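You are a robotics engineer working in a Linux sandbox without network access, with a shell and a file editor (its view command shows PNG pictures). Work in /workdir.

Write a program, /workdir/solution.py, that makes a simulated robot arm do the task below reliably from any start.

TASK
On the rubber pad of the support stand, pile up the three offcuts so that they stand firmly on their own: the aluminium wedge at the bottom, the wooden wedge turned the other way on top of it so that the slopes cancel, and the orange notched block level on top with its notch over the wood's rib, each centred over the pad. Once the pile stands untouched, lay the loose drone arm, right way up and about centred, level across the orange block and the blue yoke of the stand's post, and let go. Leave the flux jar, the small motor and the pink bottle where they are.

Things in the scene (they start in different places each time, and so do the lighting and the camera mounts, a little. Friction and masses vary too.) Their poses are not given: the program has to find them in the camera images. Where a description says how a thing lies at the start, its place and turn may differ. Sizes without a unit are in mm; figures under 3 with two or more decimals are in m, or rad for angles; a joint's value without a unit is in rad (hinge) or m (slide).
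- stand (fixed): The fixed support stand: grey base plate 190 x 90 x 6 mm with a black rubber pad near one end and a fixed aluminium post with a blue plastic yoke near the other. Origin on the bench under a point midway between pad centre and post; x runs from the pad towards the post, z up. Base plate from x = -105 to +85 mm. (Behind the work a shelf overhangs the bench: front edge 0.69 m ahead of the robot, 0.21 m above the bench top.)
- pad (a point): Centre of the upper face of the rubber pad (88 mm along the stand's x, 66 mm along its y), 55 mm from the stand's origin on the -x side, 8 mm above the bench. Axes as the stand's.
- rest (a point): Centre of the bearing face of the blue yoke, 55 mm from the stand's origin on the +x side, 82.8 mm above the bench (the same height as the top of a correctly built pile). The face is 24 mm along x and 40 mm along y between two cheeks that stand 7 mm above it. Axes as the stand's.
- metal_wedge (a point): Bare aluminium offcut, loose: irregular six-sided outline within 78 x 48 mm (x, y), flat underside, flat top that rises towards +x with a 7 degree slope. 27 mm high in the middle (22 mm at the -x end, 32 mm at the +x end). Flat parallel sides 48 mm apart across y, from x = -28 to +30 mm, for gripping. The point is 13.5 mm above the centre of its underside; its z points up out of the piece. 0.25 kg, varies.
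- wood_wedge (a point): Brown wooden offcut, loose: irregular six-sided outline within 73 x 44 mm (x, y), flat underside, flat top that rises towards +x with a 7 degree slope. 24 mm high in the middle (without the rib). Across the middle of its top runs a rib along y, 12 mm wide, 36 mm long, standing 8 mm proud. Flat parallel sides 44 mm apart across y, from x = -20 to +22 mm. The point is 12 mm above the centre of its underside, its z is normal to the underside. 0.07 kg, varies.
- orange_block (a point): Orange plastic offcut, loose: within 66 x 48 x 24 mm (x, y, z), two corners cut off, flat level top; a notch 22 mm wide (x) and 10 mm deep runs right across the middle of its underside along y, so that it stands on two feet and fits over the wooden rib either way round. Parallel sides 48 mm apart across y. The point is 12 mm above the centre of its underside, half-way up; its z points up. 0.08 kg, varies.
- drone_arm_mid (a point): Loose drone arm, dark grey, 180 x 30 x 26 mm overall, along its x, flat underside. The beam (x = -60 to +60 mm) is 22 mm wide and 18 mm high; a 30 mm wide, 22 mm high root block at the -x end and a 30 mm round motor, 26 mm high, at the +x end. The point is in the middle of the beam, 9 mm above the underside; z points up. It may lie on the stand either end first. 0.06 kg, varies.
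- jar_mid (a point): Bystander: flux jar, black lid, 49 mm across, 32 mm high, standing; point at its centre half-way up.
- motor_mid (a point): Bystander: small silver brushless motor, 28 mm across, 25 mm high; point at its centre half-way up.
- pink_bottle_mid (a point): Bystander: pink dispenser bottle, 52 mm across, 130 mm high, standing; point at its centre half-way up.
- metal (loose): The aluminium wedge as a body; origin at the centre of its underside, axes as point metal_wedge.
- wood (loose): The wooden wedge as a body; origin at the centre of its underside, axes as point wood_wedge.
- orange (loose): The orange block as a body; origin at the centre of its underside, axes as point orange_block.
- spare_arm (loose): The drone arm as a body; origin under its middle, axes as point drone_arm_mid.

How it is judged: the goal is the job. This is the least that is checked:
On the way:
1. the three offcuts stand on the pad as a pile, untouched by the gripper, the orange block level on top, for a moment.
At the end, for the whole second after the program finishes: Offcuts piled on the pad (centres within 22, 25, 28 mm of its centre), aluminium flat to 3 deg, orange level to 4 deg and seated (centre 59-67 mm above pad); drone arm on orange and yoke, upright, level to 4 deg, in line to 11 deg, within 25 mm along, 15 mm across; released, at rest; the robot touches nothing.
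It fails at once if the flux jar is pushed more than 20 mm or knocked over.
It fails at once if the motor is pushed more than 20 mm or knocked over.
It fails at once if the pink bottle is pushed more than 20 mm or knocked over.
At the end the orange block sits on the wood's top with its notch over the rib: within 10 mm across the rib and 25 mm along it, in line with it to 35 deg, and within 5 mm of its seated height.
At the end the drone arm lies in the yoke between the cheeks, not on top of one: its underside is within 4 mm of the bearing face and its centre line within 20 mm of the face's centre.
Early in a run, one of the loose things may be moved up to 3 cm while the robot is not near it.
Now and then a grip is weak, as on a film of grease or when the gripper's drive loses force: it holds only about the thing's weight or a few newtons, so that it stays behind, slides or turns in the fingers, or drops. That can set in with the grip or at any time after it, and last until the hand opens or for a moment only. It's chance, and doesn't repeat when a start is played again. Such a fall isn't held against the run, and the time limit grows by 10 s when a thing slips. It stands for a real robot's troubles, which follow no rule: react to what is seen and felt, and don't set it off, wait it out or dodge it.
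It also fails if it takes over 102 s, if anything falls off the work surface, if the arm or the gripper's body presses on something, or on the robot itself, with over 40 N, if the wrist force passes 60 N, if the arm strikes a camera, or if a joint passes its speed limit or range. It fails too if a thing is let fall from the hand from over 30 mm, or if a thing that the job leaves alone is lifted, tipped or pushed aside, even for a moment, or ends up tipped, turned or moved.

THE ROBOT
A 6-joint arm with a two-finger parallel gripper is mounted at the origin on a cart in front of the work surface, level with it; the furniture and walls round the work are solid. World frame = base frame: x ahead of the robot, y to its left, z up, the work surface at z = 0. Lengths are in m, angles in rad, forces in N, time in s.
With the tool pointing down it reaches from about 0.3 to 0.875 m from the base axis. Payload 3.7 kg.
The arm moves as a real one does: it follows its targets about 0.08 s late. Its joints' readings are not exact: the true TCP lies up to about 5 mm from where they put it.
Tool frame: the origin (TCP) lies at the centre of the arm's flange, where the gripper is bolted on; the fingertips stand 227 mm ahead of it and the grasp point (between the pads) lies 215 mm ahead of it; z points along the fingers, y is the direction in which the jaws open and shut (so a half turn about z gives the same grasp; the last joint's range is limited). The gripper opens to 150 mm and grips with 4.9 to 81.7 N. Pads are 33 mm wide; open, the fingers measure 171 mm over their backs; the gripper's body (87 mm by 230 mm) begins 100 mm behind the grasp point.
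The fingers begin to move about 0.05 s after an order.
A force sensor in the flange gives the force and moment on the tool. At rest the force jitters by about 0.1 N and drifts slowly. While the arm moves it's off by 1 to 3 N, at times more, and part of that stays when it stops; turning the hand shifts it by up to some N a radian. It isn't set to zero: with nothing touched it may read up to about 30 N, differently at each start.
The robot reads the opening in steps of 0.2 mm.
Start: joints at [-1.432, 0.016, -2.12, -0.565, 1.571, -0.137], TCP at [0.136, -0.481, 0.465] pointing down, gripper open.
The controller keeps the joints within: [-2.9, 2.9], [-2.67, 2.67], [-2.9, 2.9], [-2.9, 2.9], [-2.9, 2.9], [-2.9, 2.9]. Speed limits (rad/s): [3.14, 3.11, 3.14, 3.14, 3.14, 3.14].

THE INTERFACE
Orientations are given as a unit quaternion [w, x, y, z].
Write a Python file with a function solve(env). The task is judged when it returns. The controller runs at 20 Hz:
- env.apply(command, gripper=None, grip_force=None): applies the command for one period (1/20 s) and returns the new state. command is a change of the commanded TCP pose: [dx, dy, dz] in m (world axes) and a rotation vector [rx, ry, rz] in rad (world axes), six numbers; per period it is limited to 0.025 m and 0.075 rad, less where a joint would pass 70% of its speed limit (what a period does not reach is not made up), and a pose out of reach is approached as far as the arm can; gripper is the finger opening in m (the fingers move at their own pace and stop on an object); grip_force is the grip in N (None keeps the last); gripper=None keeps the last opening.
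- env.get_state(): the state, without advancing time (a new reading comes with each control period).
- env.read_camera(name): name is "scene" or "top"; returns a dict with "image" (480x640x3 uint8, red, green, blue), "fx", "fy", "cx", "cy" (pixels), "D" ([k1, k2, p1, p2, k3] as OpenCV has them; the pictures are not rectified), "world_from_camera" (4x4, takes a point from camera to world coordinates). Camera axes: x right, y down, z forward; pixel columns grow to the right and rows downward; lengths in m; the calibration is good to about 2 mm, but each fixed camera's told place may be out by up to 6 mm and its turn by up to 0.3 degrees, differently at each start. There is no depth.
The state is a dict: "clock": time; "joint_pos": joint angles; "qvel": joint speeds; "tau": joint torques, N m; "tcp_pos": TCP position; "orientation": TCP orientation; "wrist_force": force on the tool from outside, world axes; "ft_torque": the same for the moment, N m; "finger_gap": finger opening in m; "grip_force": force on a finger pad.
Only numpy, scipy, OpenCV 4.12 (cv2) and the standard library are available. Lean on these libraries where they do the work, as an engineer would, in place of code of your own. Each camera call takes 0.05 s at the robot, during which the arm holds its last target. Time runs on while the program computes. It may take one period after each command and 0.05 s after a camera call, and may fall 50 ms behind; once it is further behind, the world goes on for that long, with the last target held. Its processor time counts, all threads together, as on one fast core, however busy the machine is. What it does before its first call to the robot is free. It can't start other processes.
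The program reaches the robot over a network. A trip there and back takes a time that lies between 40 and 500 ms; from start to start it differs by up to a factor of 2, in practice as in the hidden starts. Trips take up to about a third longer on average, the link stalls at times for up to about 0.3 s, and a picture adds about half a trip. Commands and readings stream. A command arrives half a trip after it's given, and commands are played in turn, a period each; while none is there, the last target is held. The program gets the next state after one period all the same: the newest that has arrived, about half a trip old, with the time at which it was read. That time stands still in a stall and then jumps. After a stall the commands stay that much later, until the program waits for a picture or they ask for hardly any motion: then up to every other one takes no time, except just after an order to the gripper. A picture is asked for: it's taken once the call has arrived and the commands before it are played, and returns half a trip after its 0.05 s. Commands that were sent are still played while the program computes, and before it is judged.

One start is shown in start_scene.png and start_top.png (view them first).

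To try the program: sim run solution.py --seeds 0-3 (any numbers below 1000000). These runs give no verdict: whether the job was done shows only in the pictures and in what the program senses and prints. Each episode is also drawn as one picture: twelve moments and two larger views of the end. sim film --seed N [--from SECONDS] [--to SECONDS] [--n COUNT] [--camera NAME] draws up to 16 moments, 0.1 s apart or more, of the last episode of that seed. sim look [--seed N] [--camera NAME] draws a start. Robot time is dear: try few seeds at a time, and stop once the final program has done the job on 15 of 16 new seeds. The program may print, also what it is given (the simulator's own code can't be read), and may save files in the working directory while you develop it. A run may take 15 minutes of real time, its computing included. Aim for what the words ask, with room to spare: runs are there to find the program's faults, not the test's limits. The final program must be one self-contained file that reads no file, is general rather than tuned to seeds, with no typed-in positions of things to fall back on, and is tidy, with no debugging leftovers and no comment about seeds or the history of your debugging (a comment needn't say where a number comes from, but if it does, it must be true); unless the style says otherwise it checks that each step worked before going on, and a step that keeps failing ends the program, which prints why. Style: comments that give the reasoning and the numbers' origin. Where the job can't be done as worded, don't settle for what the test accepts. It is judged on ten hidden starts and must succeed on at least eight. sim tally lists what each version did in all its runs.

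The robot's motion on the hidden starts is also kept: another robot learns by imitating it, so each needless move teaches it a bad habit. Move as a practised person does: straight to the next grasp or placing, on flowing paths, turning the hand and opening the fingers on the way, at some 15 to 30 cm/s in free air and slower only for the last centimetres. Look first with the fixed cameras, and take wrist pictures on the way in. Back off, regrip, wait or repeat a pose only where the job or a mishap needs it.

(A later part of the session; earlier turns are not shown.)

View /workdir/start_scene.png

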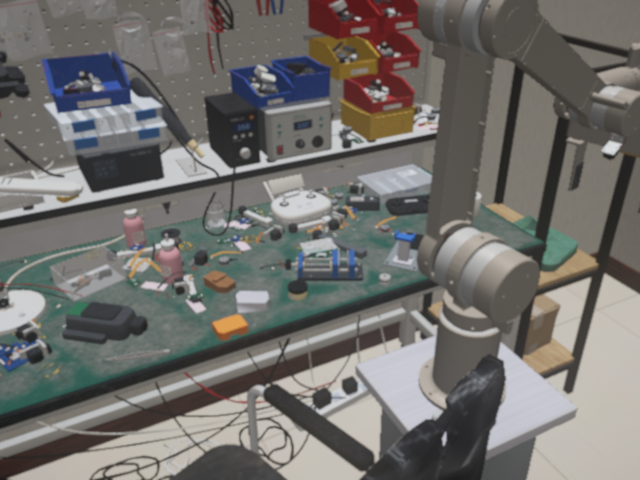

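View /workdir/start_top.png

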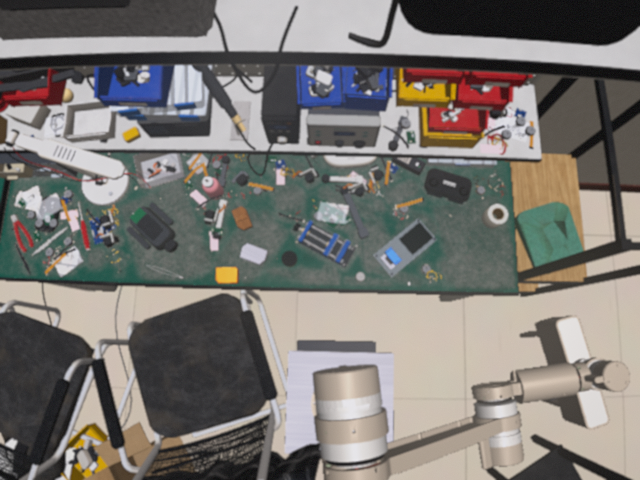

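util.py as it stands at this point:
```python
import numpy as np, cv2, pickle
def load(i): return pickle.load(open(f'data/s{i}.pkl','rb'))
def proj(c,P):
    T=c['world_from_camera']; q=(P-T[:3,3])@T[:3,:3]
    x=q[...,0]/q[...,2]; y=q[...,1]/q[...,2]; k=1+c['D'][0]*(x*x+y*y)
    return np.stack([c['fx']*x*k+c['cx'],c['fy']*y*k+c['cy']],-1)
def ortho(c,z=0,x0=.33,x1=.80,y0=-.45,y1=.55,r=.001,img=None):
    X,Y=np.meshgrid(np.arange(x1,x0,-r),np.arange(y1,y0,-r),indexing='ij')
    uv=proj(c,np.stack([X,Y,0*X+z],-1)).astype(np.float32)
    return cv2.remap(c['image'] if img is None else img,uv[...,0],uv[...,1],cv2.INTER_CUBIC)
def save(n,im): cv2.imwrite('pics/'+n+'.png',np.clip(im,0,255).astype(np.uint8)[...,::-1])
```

```bash
cd /workdir; mkdir -p src; cat > src/a_geo.py <<'E'
import itertools
from dataclasses import dataclass

import cv2
import numpy as np
from scipy.interpolate import BSpline
from scipy.ndimage import gaussian_filter1d
from scipy.spatial.transform import Rotation

MM = 1e-3
DEG = np.pi / 180
PERIOD = 0.05


class Failure(Exception):
    """A step that cannot be done; the text says why."""


# ---------------------------------------------------------------------------
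# Poses (4 x 4 matrices) and shapes
# ---------------------------------------------------------------------------

def pose(x=0.0, y=0.0, z=0.0, yaw=0.0, pitch=0.0, roll=0.0):
    T = np.eye(4)
    T[:3, :3] = Rotation.from_euler("ZYX", [yaw, pitch, roll]).as_matrix()
    T[:3, 3] = x, y, z
    return T


def nudged(T, dx=0.0, dy=0.0, dz=0.0, turn=0.0):
    """T shifted along the world axes and turned about the vertical through its origin."""
    c, s = np.cos(turn), np.sin(turn)
    out = T.copy()
    out[:2, :3] = np.array([[c, -s], [s, c]]) @ T[:2, :3]
    out[:3, 3] += dx, dy, dz
    return out


def transform(T, points):
    return np.asarray(points) @ T[:3, :3].T + T[:3, 3]


def yaw_of(T):
    return np.arctan2(T[1, 0], T[0, 0])


def wrap(angle, span=2 * np.pi):
    return (angle + span / 2) % span - span / 2


inv = np.linalg.inv
norm = np.linalg.norm


def rectangle(x0, x1, width):
    return [(x0, -width / 2), (x1, -width / 2), (x1, width / 2), (x0, width / 2)]


def circle(radius, x=0.0):
    return [(x + radius * np.cos(a), radius * np.sin(a)) for a in np.arange(12) * np.pi / 6]


def prism(outline, z0, z1, material, slope=0.0, taper=1.0):
    """Faces (corners, outward normal, material) over an anticlockwise convex outline in mm."""
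    xy = np.array(outline, float)
    low = np.c_[xy, np.full(len(xy), z0)] * MM
    high = np.c_[xy * taper, z1 + slope * xy[:, 0]] * MM
    sides = [np.array([low[i - 1], low[i], high[i], high[i - 1]]) for i in range(len(xy))]
    faces = []
    for corners in [low[::-1]] + sides + [high]:
        normal = np.cross(corners[1] - corners[0], corners[2] - corners[1])
        faces.append((corners, normal / norm(normal), material))
    return faces


def corners_of(shape):
    return np.vstack([face[0] for face in shape])


# Sizes are those of the task. The cut corners, the bottle's shoulder and cap, the
# post and the outside of the yoke are not given there and were measured in pictures.
SLOPE = 7 * DEG
OUTLINE = {
    "metal": [(-39, -12), (-28, -24), (39, -24), (39, 10), (30, 24), (-36, 24)],
    "wood": [(-36, -10), (-20, -22), (36, -22), (36, 10), (22, 22), (-36, 22)],
    "orange": [(-33, -17), (-27, -24), (33, -24), (33, 17), (27, 24), (-33, 24)],
    "arm": rectangle(-90, 62, 23),
}
E
cat > src/b_shape.py <<'E'
# Parts are listed from the bottom up, the order in which a camera above sees them overlap.
SHAPE = {
    "metal": prism(OUTLINE["metal"], 0, 27, "metal", np.tan(SLOPE)),
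    "wood": prism(OUTLINE["wood"], 0, 24, "wood", np.tan(SLOPE))
    + prism(rectangle(-6, 6, 36), 24, 32, "wood", np.tan(SLOPE)),
    "orange": prism(OUTLINE["orange"][:2] + [(-11, -24), (-11, 24), (-33, 24)], 0, 10, "orange")
    + prism(OUTLINE["orange"][2:5] + [(11, 24), (11, -24)], 0, 10, "orange")
    + prism(OUTLINE["orange"], 10, 24, "orange"),
    "arm": prism(rectangle(-60, 62, 22), 0, 18, "arm")
    + prism(rectangle(-90, -60, 30), 0, 22, "arm")
    + prism(circle(15, 75), 0, 26, "black"),
    "stand": prism(rectangle(-105, 85, 90), 0, 6, "plate")
    + prism(rectangle(-99, -11, 66), 6, 8, "black")
    + prism(rectangle(35, 75, 50), 6, 10, "metal")
    + prism(rectangle(45, 65, 30), 10, 74, "metal")
    + prism(rectangle(43, 67, 50), 74, 85, "blue"),
    "bottle": prism(circle(26), 0, 82, "pink")
    + prism(circle(26), 82, 98, "pink", taper=0.6)
    + prism(circle(17), 98, 112, "metal")
    + prism(circle(4), 112, 130, "metal"),
    "jar": prism(circle(24.5), 0, 32, "black"),
    "motor": prism(circle(14), 0, 25, "metal"),
}
E
cat > src/c_vis.py <<'E'


# ---------------------------------------------------------------------------
# Vision: search by colour and outline, then fit a drawing of the shape
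# ---------------------------------------------------------------------------

CELL = 2 * MM                      # of the map of the bench; a top pixel covers 3 mm
MAP_X = np.arange(0.30, 0.75, CELL)    # from the arm's inner reach to under the shelf
MAP_Y = np.arange(-0.52, 0.56, CELL)   # the stretch of bench in front of the cart
MAP = np.stack(np.meshgrid(MAP_X, MAP_Y, indexing="ij"), -1)
BENCH_COLOUR = np.float32([100, 112, 100])   # pictures are scaled so that the mat has this
BLUR = 0.85                        # pixels; the softness of edges in the pictures
FINE = 5                           # shapes are drawn at this many times the resolution


def ramp(value, zero, one):
    return np.clip((value - zero) / (one - zero), 0, 1)


def likeness(image, material):
    """How well (0 to 1) each pixel's colour suits a material; limits read off pictures."""
    r, g, b = image[..., 0], image[..., 1], image[..., 2]
    if material == "metal":
        return ramp(np.minimum(r, b), 135, 165) * ramp(abs(r - g), 32, 20)
    if material == "wood":
        return (ramp(r - g, 12, 30) * ramp(g - b, 5, 16)
                * ramp(r - b, 165, 140) * ramp(g / (r + 1), 0.78, 0.70))
    if material == "orange":
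        return ramp(r - b, 110, 160)
    if material == "arm":
        return ramp(b - g, -9, -1) * ramp(b - r, 35, 22) * ramp(g, 45, 62) * ramp(g, 122, 105)
    if material == "plate":
        return ramp(b - g, -9, -1) * ramp(g, 90, 110) * ramp(g, 200, 180)
    if material == "black":
        return ramp(np.maximum(g, b), 80, 62)
    if material == "blue":
        return ramp(b - np.maximum(r, g), 20, 50)
    if material == "pink":
        return ramp(r - g, 25, 42) * ramp(b - g, -12, 0)
    # The bench mat: green, worn to a greenish grey.
    return ramp(g - r, -14, -6) * ramp(g - b, -2, 4) * ramp(g, 60, 75) * ramp(g, 165, 145)


class View:
    """One picture with its calibration and a mask of the pixels that are hidden."""

    def __init__(self, shot, shift=(0.0, 0.0)):
        self.T = np.array(shot["world_from_camera"])
        self.focal = np.array([shot["fx"], shot["fy"]])
        self.centre = np.array([shot["cx"], shot["cy"]]) + shift
        self.lens = np.array(shot["D"])
        self.image = shot["image"].astype(np.float32)
        self.hidden = np.zeros(self.image.shape[:2], np.uint8)
        # The mat fills most of the bench, so its median colour tells the lighting.
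        mat = self.sample(self.image, MAP[20:170:4, 160:480:4], 0.0)
        self.image *= BENCH_COLOUR / np.median(mat.reshape(-1, 3), axis=0)

    def project(self, points):
        """Pixels of world points. cv2.projectPoints also works out Jacobians: too slow here."""
        q = (points - self.T[:3, 3]) @ self.T[:3, :3]
        x, y = q[..., 0] / q[..., 2], q[..., 1] / q[..., 2]
        k1, k2, p1, p2, k3 = self.lens
        r2 = x * x + y * y
        gain = 1 + r2 * (k1 + r2 * (k2 + r2 * k3)) + 2 * (p1 * y + p2 * x)
        return np.stack([x * gain + p2 * r2, y * gain + p1 * r2], -1) * self.focal + self.centre

    def sample(self, image, grid, z):
        """The image as it falls on a grid of xy points at height z."""
        uv = self.project(np.dstack([grid, np.full(grid.shape[:2], z)])).astype(np.float32)
        return cv2.remap(image, uv, None, cv2.INTER_LINEAR)

    def silhouette(self, hulls, grow=0):
        """Mask of convex bodies given by their corners, grown by some pixels."""
        mask = np.zeros_like(self.hidden)
        for points in hulls:
            hull = cv2.convexHull(np.rint(self.project(points)).astype(np.int32))
            cv2.fillConvexPoly(mask, hull, 1)
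            if grow:
                cv2.polylines(mask, [hull], True, 1, 2 * grow)
        return mask

    def share_seen(self, points, hidden=None):
        hidden = self.hidden if hidden is None else hidden
        return 1 - cv2.mean(hidden, self.silhouette([points]))[0]

    def coverage(self, shape, T, window):
        """Share of each pixel of a window that each face covers: (rows, columns, faces)."""
        rows, columns = window
        h, w = rows.stop - rows.start, columns.stop - columns.start
        labels = np.zeros((h * FINE, w * FINE), np.uint8)
        eye = transform(inv(T), self.T[:3, 3])
        uv = self.project(transform(T, corners_of(shape))) - (columns.start, rows.start)
        uv = np.rint(((uv + 0.5) * FINE - 0.5) * 16).astype(np.int32)
        first = 0
        for label, (corners, normal, _) in enumerate(shape, 1):
            if normal @ (eye - corners[0]) > 0:
                cv2.fillConvexPoly(labels, uv[first:first + len(corners)], label, shift=4)
            first += len(corners)
        n = len(shape) + 1
        pixel = (np.arange(h * FINE)[:, None] // FINE * w + np.arange(w * FINE) // FINE) * n
        counts = np.bincount((pixel + labels).ravel(), minlength=h * w * n)
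        shares = counts.reshape(h, w, n)[..., 1:].astype(np.float32) / FINE ** 2
        return cv2.GaussianBlur(shares, (5, 5), BLUR)

    def window(self, points, border):
        uv = self.project(points)
        size = self.image.shape[1::-1]
        u0, v0 = np.clip(uv.min(0) - border, 0, np.subtract(size, 2)).astype(int)
        u1, v1 = np.clip(uv.max(0) + border + 2, 2, size).astype(int)
        return slice(v0, v1), slice(u0, u1)


def stencil(outline, yaw, rim):
    """Kernel: the mean inside an outline less `rim` times the mean of a band round it."""
    xy = np.array(outline) * MM @ pose(yaw=yaw)[:2, :2].T / CELL
    half = int(abs(xy).max()) + 6
    inside = np.zeros((2 * half + 1,) * 2, np.uint8)
    cv2.fillConvexPoly(inside, np.rint((xy[:, ::-1] + half) * 16).astype(np.int32), 1, shift=4)
    band = cv2.dilate(inside, cv2.getStructuringElement(cv2.MORPH_ELLIPSE, (9, 9))) - inside
    return (inside / inside.sum() - rim * band / band.sum()).astype(np.float32)


# What is searched for in the top picture: the turn after which the outline repeats,
# and patches of (material, outline, height in mm, weight of the band round it).
PATTERN = {
    "metal": (np.pi, [("metal", OUTLINE["metal"], 27, 0.7)]),
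    "wood": (np.pi, [("wood", OUTLINE["wood"], 22, 0.7)]),
    "orange": (np.pi, [("orange", OUTLINE["orange"], 24, 0.7)]),
    "arm": (2 * np.pi, [("arm", OUTLINE["arm"], 18, 1.0)]),
    "stand": (2 * np.pi, [("black", rectangle(-99, -11, 66), 8, 1.0),
                          ("blue", rectangle(43, 67, 50), 85, 1.0)]),
    "bottle": (0, [("pink", circle(27), 60, 0.3), ("metal", circle(17), 112, 0.7),
                   ("pink", circle(27), 30, 0.0)]),
    "jar": (0, [("black", circle(24.5), 32, 1.0)]),
    "motor": (0, [("metal", circle(14), 22, 1.0)]),
}


def search(view, name, near=None, reach=0.04, z=0.0, taken=()):
    """Best (score, pose) for a thing standing at height z, anywhere or within reach of `near`.

    `taken` holds the corners of things already found, whose pixels cannot be this one's.
    """
    span, patches = PATTERN[name]
    grid = MAP
    if near is not None:
        size = reach + abs(corners_of(SHAPE[name])[:, :2]).max() + 0.02
        grid = MAP[abs(MAP_X - near[0]) < size][:, abs(MAP_Y - near[1]) < size]
    usable = 1 - (view.hidden | view.silhouette(taken, 1))
    layers = []
    for material, _, height, _ in patches:
        flat = view.sample(np.dstack([view.image, usable]), grid, z + height * MM)
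        # Clutter may lie over a thing, but bare mat inside its outline speaks against it.
        layers.append((likeness(flat, material) - 0.4 * likeness(flat, "mat")) * flat[..., 3])
    too_far = 0 if near is None else 9 * (norm(grid - near[:2], axis=-1) > reach)
    best = (-np.inf, None)
    for yaw in np.arange(0, max(span, DEG), 7.5 * DEG):
        score = sum(cv2.filter2D(layer, -1, stencil(outline, yaw, rim))
                    for layer, (_, outline, _, rim) in zip(layers, patches))
        score = score / len(patches) - too_far
        cell = np.unravel_index(score.argmax(), score.shape)
        if score[cell] > best[0]:
            best = (score[cell], pose(*grid[cell], z, yaw))
    return best


def fill_in(image, known):
    """The image continued smoothly from the known pixels over the others."""
    stack = np.dstack([image, np.ones_like(known)]) * known[..., None]
    spread = cv2.GaussianBlur(stack, (0, 0), 1.2) + 1e-3 * cv2.GaussianBlur(stack, (0, 0), 5)
    return spread[..., :-1] / (spread[..., -1:] + 1e-12)


def fit(view, shape, guesses, turn=True, empty=None, rounds=6):
    """Slide and turn a drawing of the shape until it matches; (pose, misfit) for each guess.

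    Each face gets the flat colour that fits best. The background is taken from `empty`,
    a picture without the thing, or else continued from round about. Pixels that fit
    badly, such as clutter lying over the thing, lose their weight. The guesses share
    one background, so their misfits can be compared.
    """
    poses = list(guesses)
    window = view.window(np.vstack([transform(T, corners_of(shape)) for T in poses]), 6)
    image = view.image[window]
    seen = 1 - view.hidden[window].astype(np.float32)
    pixels = image.reshape(-1, 3)
    materials = np.array([face[2] for face in shape])
    normals = np.array([face[1] for face in shape])
    suits = {m: (likeness(image, m) * seen).ravel() + 1e-3 for m in set(materials)}
    lever = abs(corners_of(shape)[:, :2]).max()
    steps = np.array([[MM, 0, 0, 0], [0, MM, 0, 0], [0, 0, 0, MM / lever]])[:3 if turn else 2]
    misfits = [0.0] * len(poses)
    slopes = [None] * len(poses)
    for count in range(rounds + 1):
        covers = [view.coverage(shape, T, window) for T in poses]
        outside = (sum(c.sum(-1) for c in covers) < 0.01) * seen
        smooth = fill_in(np.dstack([image, (image ** 2).sum(-1)]), outside).reshape(-1, 4)
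        background = smooth[:, :3]
        unrest = np.maximum(smooth[:, 3] - (background ** 2).sum(-1), 0)
        if empty is not None:
            known = empty.hidden[window].ravel() == 0
            background[known], unrest[known] = empty.image[window].reshape(-1, 3)[known], 0
        for i, cover in enumerate(covers):
            A = cover.reshape(len(pixels), -1)
            bare = 1 - A.sum(1)
            target = pixels - bare[:, None] * background
            variance = 18.0 ** 2 + bare ** 2 * unrest   # 18 grey levels: grain and shading
            # The light comes from above: upright faces are about 0.6 as bright as level ones.
            shade = 0.6 + 0.4 * np.maximum(normals @ poses[i][2, :3], 0)
            usual = np.zeros((len(shape), 3))
            for material, suit in suits.items():
                own = materials == material
                lit = A[:, own] @ shade[own]
                weight = suit * lit ** 6 + 1e-12
                usual[own] = np.outer(shade[own], weight @ pixels / (weight @ lit + 1e-9))
            colours = usual
            for _ in range(2):
                error = ((target - A @ colours) ** 2).sum(1) / variance
                weight = seen.ravel() / (1 + error / 4) ** 2
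                colours = np.linalg.solve((A.T * weight) @ A + 1.5 * np.eye(len(shape)),
                                          (A.T * weight) @ target + 1.5 * usual)
            residual = target - A @ colours
            error = (residual ** 2).sum(1) / variance
            misfits[i] = seen.ravel() @ (error / (4 + error))
            if count == rounds:
                continue
            if count % 2 == 0:
                slopes[i] = [(view.coverage(shape, nudged(poses[i], *step), window)
                              - view.coverage(shape, nudged(poses[i], *-step), window)
                              ).reshape(A.shape) / 2 for step in steps]
            root = np.sqrt(seen.ravel() / (variance * (1 + error / 9) ** 2))[:, None]
            J = np.stack([((d @ colours - d.sum(1)[:, None] * background) * root).ravel()
                          for d in slopes[i]], 1)
            move = np.linalg.solve(J.T @ J + 0.1 * np.eye(len(steps)),
                                   J.T @ (residual * root).ravel())
            poses[i] = nudged(poses[i], *(np.clip(1.3 * move, -3, 3) @ steps))
    return list(zip(poses, misfits))


def colour_match(view, name, T):
    """How well (0 to 1) the pixels inside a thing's outline have its main colour."""
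    shape = [face for face in SHAPE[name] if face[2] == SHAPE[name][0][2]]
    window = view.window(transform(T, corners_of(shape)), 2)
    inside = (view.coverage(shape, T, window).sum(-1) > 0.9) & (view.hidden[window] == 0)
    return likeness(view.image[window], shape[0][2])[inside].sum() / max(inside.sum(), 1)


def picture_shift(view, things):
    """Pixel shift that brings the scene picture into line with poses from the top camera."""
    reach = 12   # pixels; the two cameras' stated errors together come to about 10
    total = 0
    for name in ("metal", "wood", "orange", "bottle"):
        points = transform(things[name], corners_of(SHAPE[name]))
        rows, columns = view.window(points, 3)
        drawing = view.coverage(SHAPE[name], things[name], (rows, columns)).sum(-1)
        size = (drawing.shape[1] + 2 * reach, drawing.shape[0] + 2 * reach)
        middle = ((columns.start + columns.stop - 1) / 2, (rows.start + rows.stop - 1) / 2)
        suit = likeness(cv2.getRectSubPix(view.image, size, middle), SHAPE[name][0][2])
        total = total + cv2.matchTemplate(suit, drawing, cv2.TM_CCOEFF_NORMED)
    return np.array(cv2.minMaxLoc(total)[3], float) - reach
E
cat > t1.py <<'E'
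exec(''.join(open('src/'+f).read() for f in ('a_geo.py','b_shape.py','c_vis.py')))
from util import load,save,pickle
import time
cv2.setNumThreads(1)
def tile(v,name,T,S=170,half=None):
    c=v.project(transform(T,corners_of(SHAPE[name]))); m=(c.min(0)+c.max(0))/2; half=half or max(np.ptp(c,axis=0).max()/2+5,20); k=S/2/half
    M=np.array([[k,0,S/2-k*m[0]],[0,k,S/2-k*m[1]]]); im=np.clip(cv2.warpAffine(v.image,M,(S,S),flags=cv2.INTER_CUBIC),0,255).astype(np.uint8)
    eye=transform(inv(T),v.T[:3,3])
    for f,n,_ in SHAPE[name]:
        if n@(eye-f[0])>0 and (T[:3,:3]@n)[2]>.5: cv2.polylines(im,[np.rint((v.project(transform(T,f))*k+M[:,2])*16).astype(np.int32)],True,(255,0,255),1,cv2.LINE_AA,4)
    return im
if __name__=='__main__':
  rows=[];res={}
  for s in range(30):
    d=load(s);t0=time.process_time();v=View(d['top'][0]);th={};sc={};taken=[]
    for n in ('stand','orange','bottle','wood','metal','arm','jar','motor'):
        sc[n],T=search(v,n,taken=taken)
        g=[T] if n!='arm' else [T,T@pose(-.028,yaw=np.pi)]
        th[n]=min(fit(v,SHAPE[n],g,turn=PATTERN[n][0]>0),key=lambda r:r[1])[0] if n not in('jar','motor') else T
        taken.append(transform(th[n],corners_of(SHAPE[n])))
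    w=View(d['scene'][0]);sh=picture_shift(w,th);w.centre+=sh
    w.hidden=w.silhouette([transform(th['bottle'],corners_of(SHAPE['bottle']))],1)
    out='';ts=[]
    for n in ('metal','wood'):
        a=fit(v,SHAPE[n],[th[n],nudged(th[n],turn=np.pi)]);b=fit(w,SHAPE[n],[r[0] for r in a],turn=False)
        k=int(a[1][1]+b[1][1]<a[0][1]+b[0][1]);th[n]=a[k][0];th[n+'_s']=b[k][0]
        out+=' %s top %.0f/%+.0f sc %.0f/%+.0f y%4.0f %s'%(n,a[k][1],a[1-k][1]-a[k][1],b[k][1],b[1-k][1]-b[k][1],yaw_of(th[n])/DEG,((b[k][0]-a[k][0])[:2,3]*1e3).round())
        ts.append(tile(w,n,b[k][0],130))
    print(s,' '.join('%.2f'%x for x in sc.values()),sh,out,'%.1fs'%(time.process_time()-t0))
    rows.append(np.hstack([tile(v,n,th[n],130) for n in sc]+ts));res[s]=th
  pickle.dump(res,open('data/res.pkl','wb'))
  save('f0',np.vstack(rows[:15]));save('f1',np.vstack(rows[15:]))
E
export OMP_NUM_THREADS=1 OPENBLAS_NUM_THREADS=1; python3 t1.py
```

View /workdir/pics/f0.png

View /workdir/pics/f1.png

```text
0 0.86 1.08 0.71 1.07 1.08 0.82 0.72 1.23 [2. 1.]  metal top 112/+13 sc 111/+74 y  34 [-7.  2.] wood top 85/+7 sc 104/+57 y-103 [-8.  1.] 1.9s
1 0.89 1.08 0.71 1.03 1.12 0.91 1.16 1.06 [ 1. -2.]  metal top 82/-6 sc 50/+7 y  -4 [-5.  2.] wood top 84/-1 sc 161/+34 y  22 [-2. -0.] 1.9s
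2 0.86 1.12 0.74 1.06 1.10 0.92 1.17 1.21 [-1.  3.]  metal top 90/+15 sc 115/+111 y -80 [-3. -0.] wood top 81/+8 sc 136/+45 y -73 [-4.  1.] 1.8s
3 0.81 1.12 0.70 1.07 1.13 0.65 1.17 0.93 [-4. -2.]  metal top 80/+10 sc 125/+107 y  54 [-8.  1.] wood top 75/+6 sc 129/+57 y  26 [-6. -1.] 1.8s
4 0.87 1.11 0.73 1.05 1.12 0.85 1.17 0.85 [ 0. -2.]  metal top 72/+11 sc 69/+72 y -56 [-9.  2.] wood top 98/+8 sc 115/+65 y  -5 [-8.  2.] 1.9s
5 0.82 1.10 0.79 1.05 1.13 0.82 1.18 1.15 [-1. -2.]  metal top 87/+19 sc 80/+147 y -70 [-8.  4.] wood top 62/+3 sc 117/+51 y -31 [-6.  4.] 1.9s
6 0.87 1.10 0.70 0.60 1.11 0.86 1.12 1.11 [-5. -5.]  metal top 61/+6 sc 75/+118 y -22 [-11.   4.] wood top 187/-6 sc 231/+18 y  62 [-8.  2.] 1.8s
7 0.91 1.08 0.70 1.07 1.11 0.97 1.17 0.99 [1. 0.]  metal top 97/+10 sc 114/+137 y  25 [-4.  2.] wood top 59/-1 sc 61/+35 y  17 [-4.  2.] 1.9s
8 0.92 1.10 0.63 1.08 1.12 0.95 1.07 1.18 [ 0. -5.]  metal top 83/+14 sc 84/+100 y -23 [-12.   3.] wood top 70/+6 sc 130/+54 y -44 [-9.  2.] 1.9s
9 0.90 1.05 0.77 1.05 1.12 0.88 0.96 1.21 [0. 1.]  metal top 73/-5 sc 145/+98 y  84 [-5.  1.] wood top 68/+4 sc 111/+64 y -65 [-6.  2.] 1.9s
10 0.88 1.07 0.64 1.03 1.10 0.91 1.04 1.12 [ 0. -2.]  metal top 70/+14 sc 82/+99 y  62 [-5.  1.] wood top 66/+4 sc 86/+43 y -32 [-4.  1.] 1.9s
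11 0.87 1.04 0.67 1.06 1.02 0.76 1.08 1.20 [-1. -2.]  metal top 130/+5 sc 204/+80 y -59 [-10.   3.] wood top 67/+1 sc 92/+57 y  -3 [-8.  3.] 1.9s
12 0.86 1.03 0.66 0.75 1.09 0.94 1.19 0.75 [ 2. -3.]  metal top 83/+10 sc 78/+149 y -51 [-10.   2.] wood top 204/+5 sc 209/+27 y  -4 [-11.   3.] 1.9s
13 0.95 1.07 0.79 1.00 1.11 0.86 0.99 1.07 [ 4. -1.]  metal top 63/+13 sc 104/+144 y -72 [-7.  4.] wood top 79/-2 sc 101/+24 y  52 [-7.  3.] 2.2s
14 0.81 1.11 0.68 1.01 1.12 0.87 0.77 1.21 [-1. -3.]  metal top 91/+12 sc 117/+85 y  38 [-11.   3.] wood top 72/+12 sc 116/+58 y -65 [-7.  1.] 2.0s
15 0.90 1.08 0.65 1.07 0.95 0.88 1.08 0.92 [ 3. -1.]  metal top 107/+4 sc 161/+109 y  -9 [-12.   3.] wood top 55/-0 sc 110/+56 y  73 [-11.   4.] 2.0s
16 0.87 1.09 0.67 1.04 1.14 0.95 1.15 1.13 [-4.  2.]  metal top 64/+2 sc 136/+105 y  79 [-2.  1.] wood top 80/-2 sc 162/+76 y  38 [ 0. -0.] 2.2s
17 0.82 1.05 0.57 1.02 1.06 0.85 0.99 1.14 [-3. -2.]  metal top 90/+4 sc 120/+125 y  20 [-1.  0.] wood top 44/-1 sc 107/+45 y  25 [-0. -0.] 1.9s
18 0.86 1.08 0.70 1.07 0.95 0.91 1.14 1.00 [ 3. -2.]  metal top 113/+10 sc 170/+93 y  26 [-7.  1.] wood top 67/+3 sc 34/-2 y-116 [-10.   3.] 1.9s
19 0.99 1.08 0.72 0.97 1.14 0.99 1.13 1.12 [2. 1.]  metal top 71/+1 sc 119/+146 y   9 [-5.  1.] wood top 100/+5 sc 171/+65 y  -2 [-7.  1.] 1.9s
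20 0.59 1.09 0.58 0.94 1.12 0.83 1.14 0.78 [ 0. -3.]  metal top 79/-7 sc 129/+139 y  93 [-4.  4.] wood top 123/+6 sc 166/+25 y -26 [0. 2.] 1.9s
21 0.86 1.10 0.76 0.99 0.89 0.77 1.00 1.09 [ 3. -2.]  metal top 134/+18 sc 286/+61 y -70 [-6.  0.] wood top 82/+4 sc 110/+41 y  49 [-6.  1.] 1.9s
22 0.90 1.11 0.79 1.06 1.15 0.86 1.12 1.19 [-2.  2.]  metal top 83/+4 sc 126/+78 y  48 [-7.  1.] wood top 55/+7 sc 99/+56 y -61 [-7.  1.] 1.9s
23 0.86 1.06 0.78 1.05 0.86 0.81 1.13 1.17 [-2.  0.]  metal top 109/+8 sc 167/+111 y -43 [-7.  1.] wood top 78/+3 sc 87/+66 y   2 [-7.  0.] 1.9s
24 0.90 1.06 0.70 1.04 1.08 0.94 1.02 1.06 [ 0. -3.]  metal top 77/+19 sc 74/+120 y -74 [-6.  3.] wood top 73/-1 sc 108/+45 y  -9 [-7.  1.] 1.9s
25 0.90 1.09 0.71 1.03 1.07 0.68 0.91 0.99 [1. 0.]  metal top 80/+0 sc 134/+80 y  48 [-3. -0.] wood top 56/-3 sc 102/+49 y  87 [-2.  0.] 1.8s
26 1.04 1.03 0.75 1.05 1.01 0.96 1.08 0.89 [-3. -1.]  metal top 68/+15 sc 158/+117 y -41 [-5. -3.] wood top 52/+3 sc 90/+63 y  -6 [-6.  1.] 1.8s
27 0.85 1.04 0.82 0.89 1.12 0.96 1.15 1.16 [-1. -3.]  metal top 80/+6 sc 114/+103 y -41 [-12.   5.] wood top 131/+4 sc 344/+13 y -46 [-9.  2.] 1.8s
28 0.92 1.09 0.63 1.05 0.96 0.96 1.09 1.17 [0. 3.]  metal top 110/-4 sc 248/+59 y  96 [-4. -1.] wood top 75/+7 sc 94/+48 y  60 [-4. -0.] 1.9s
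29 0.88 1.08 0.77 1.07 0.93 0.92 1.17 1.19 [ 1. -5.]  metal top 187/+2 sc 159/+0 y -97 [ 5. -2.] wood top 80/+1 sc 112/+69 y  22 [-3.  2.] 1.9s
```

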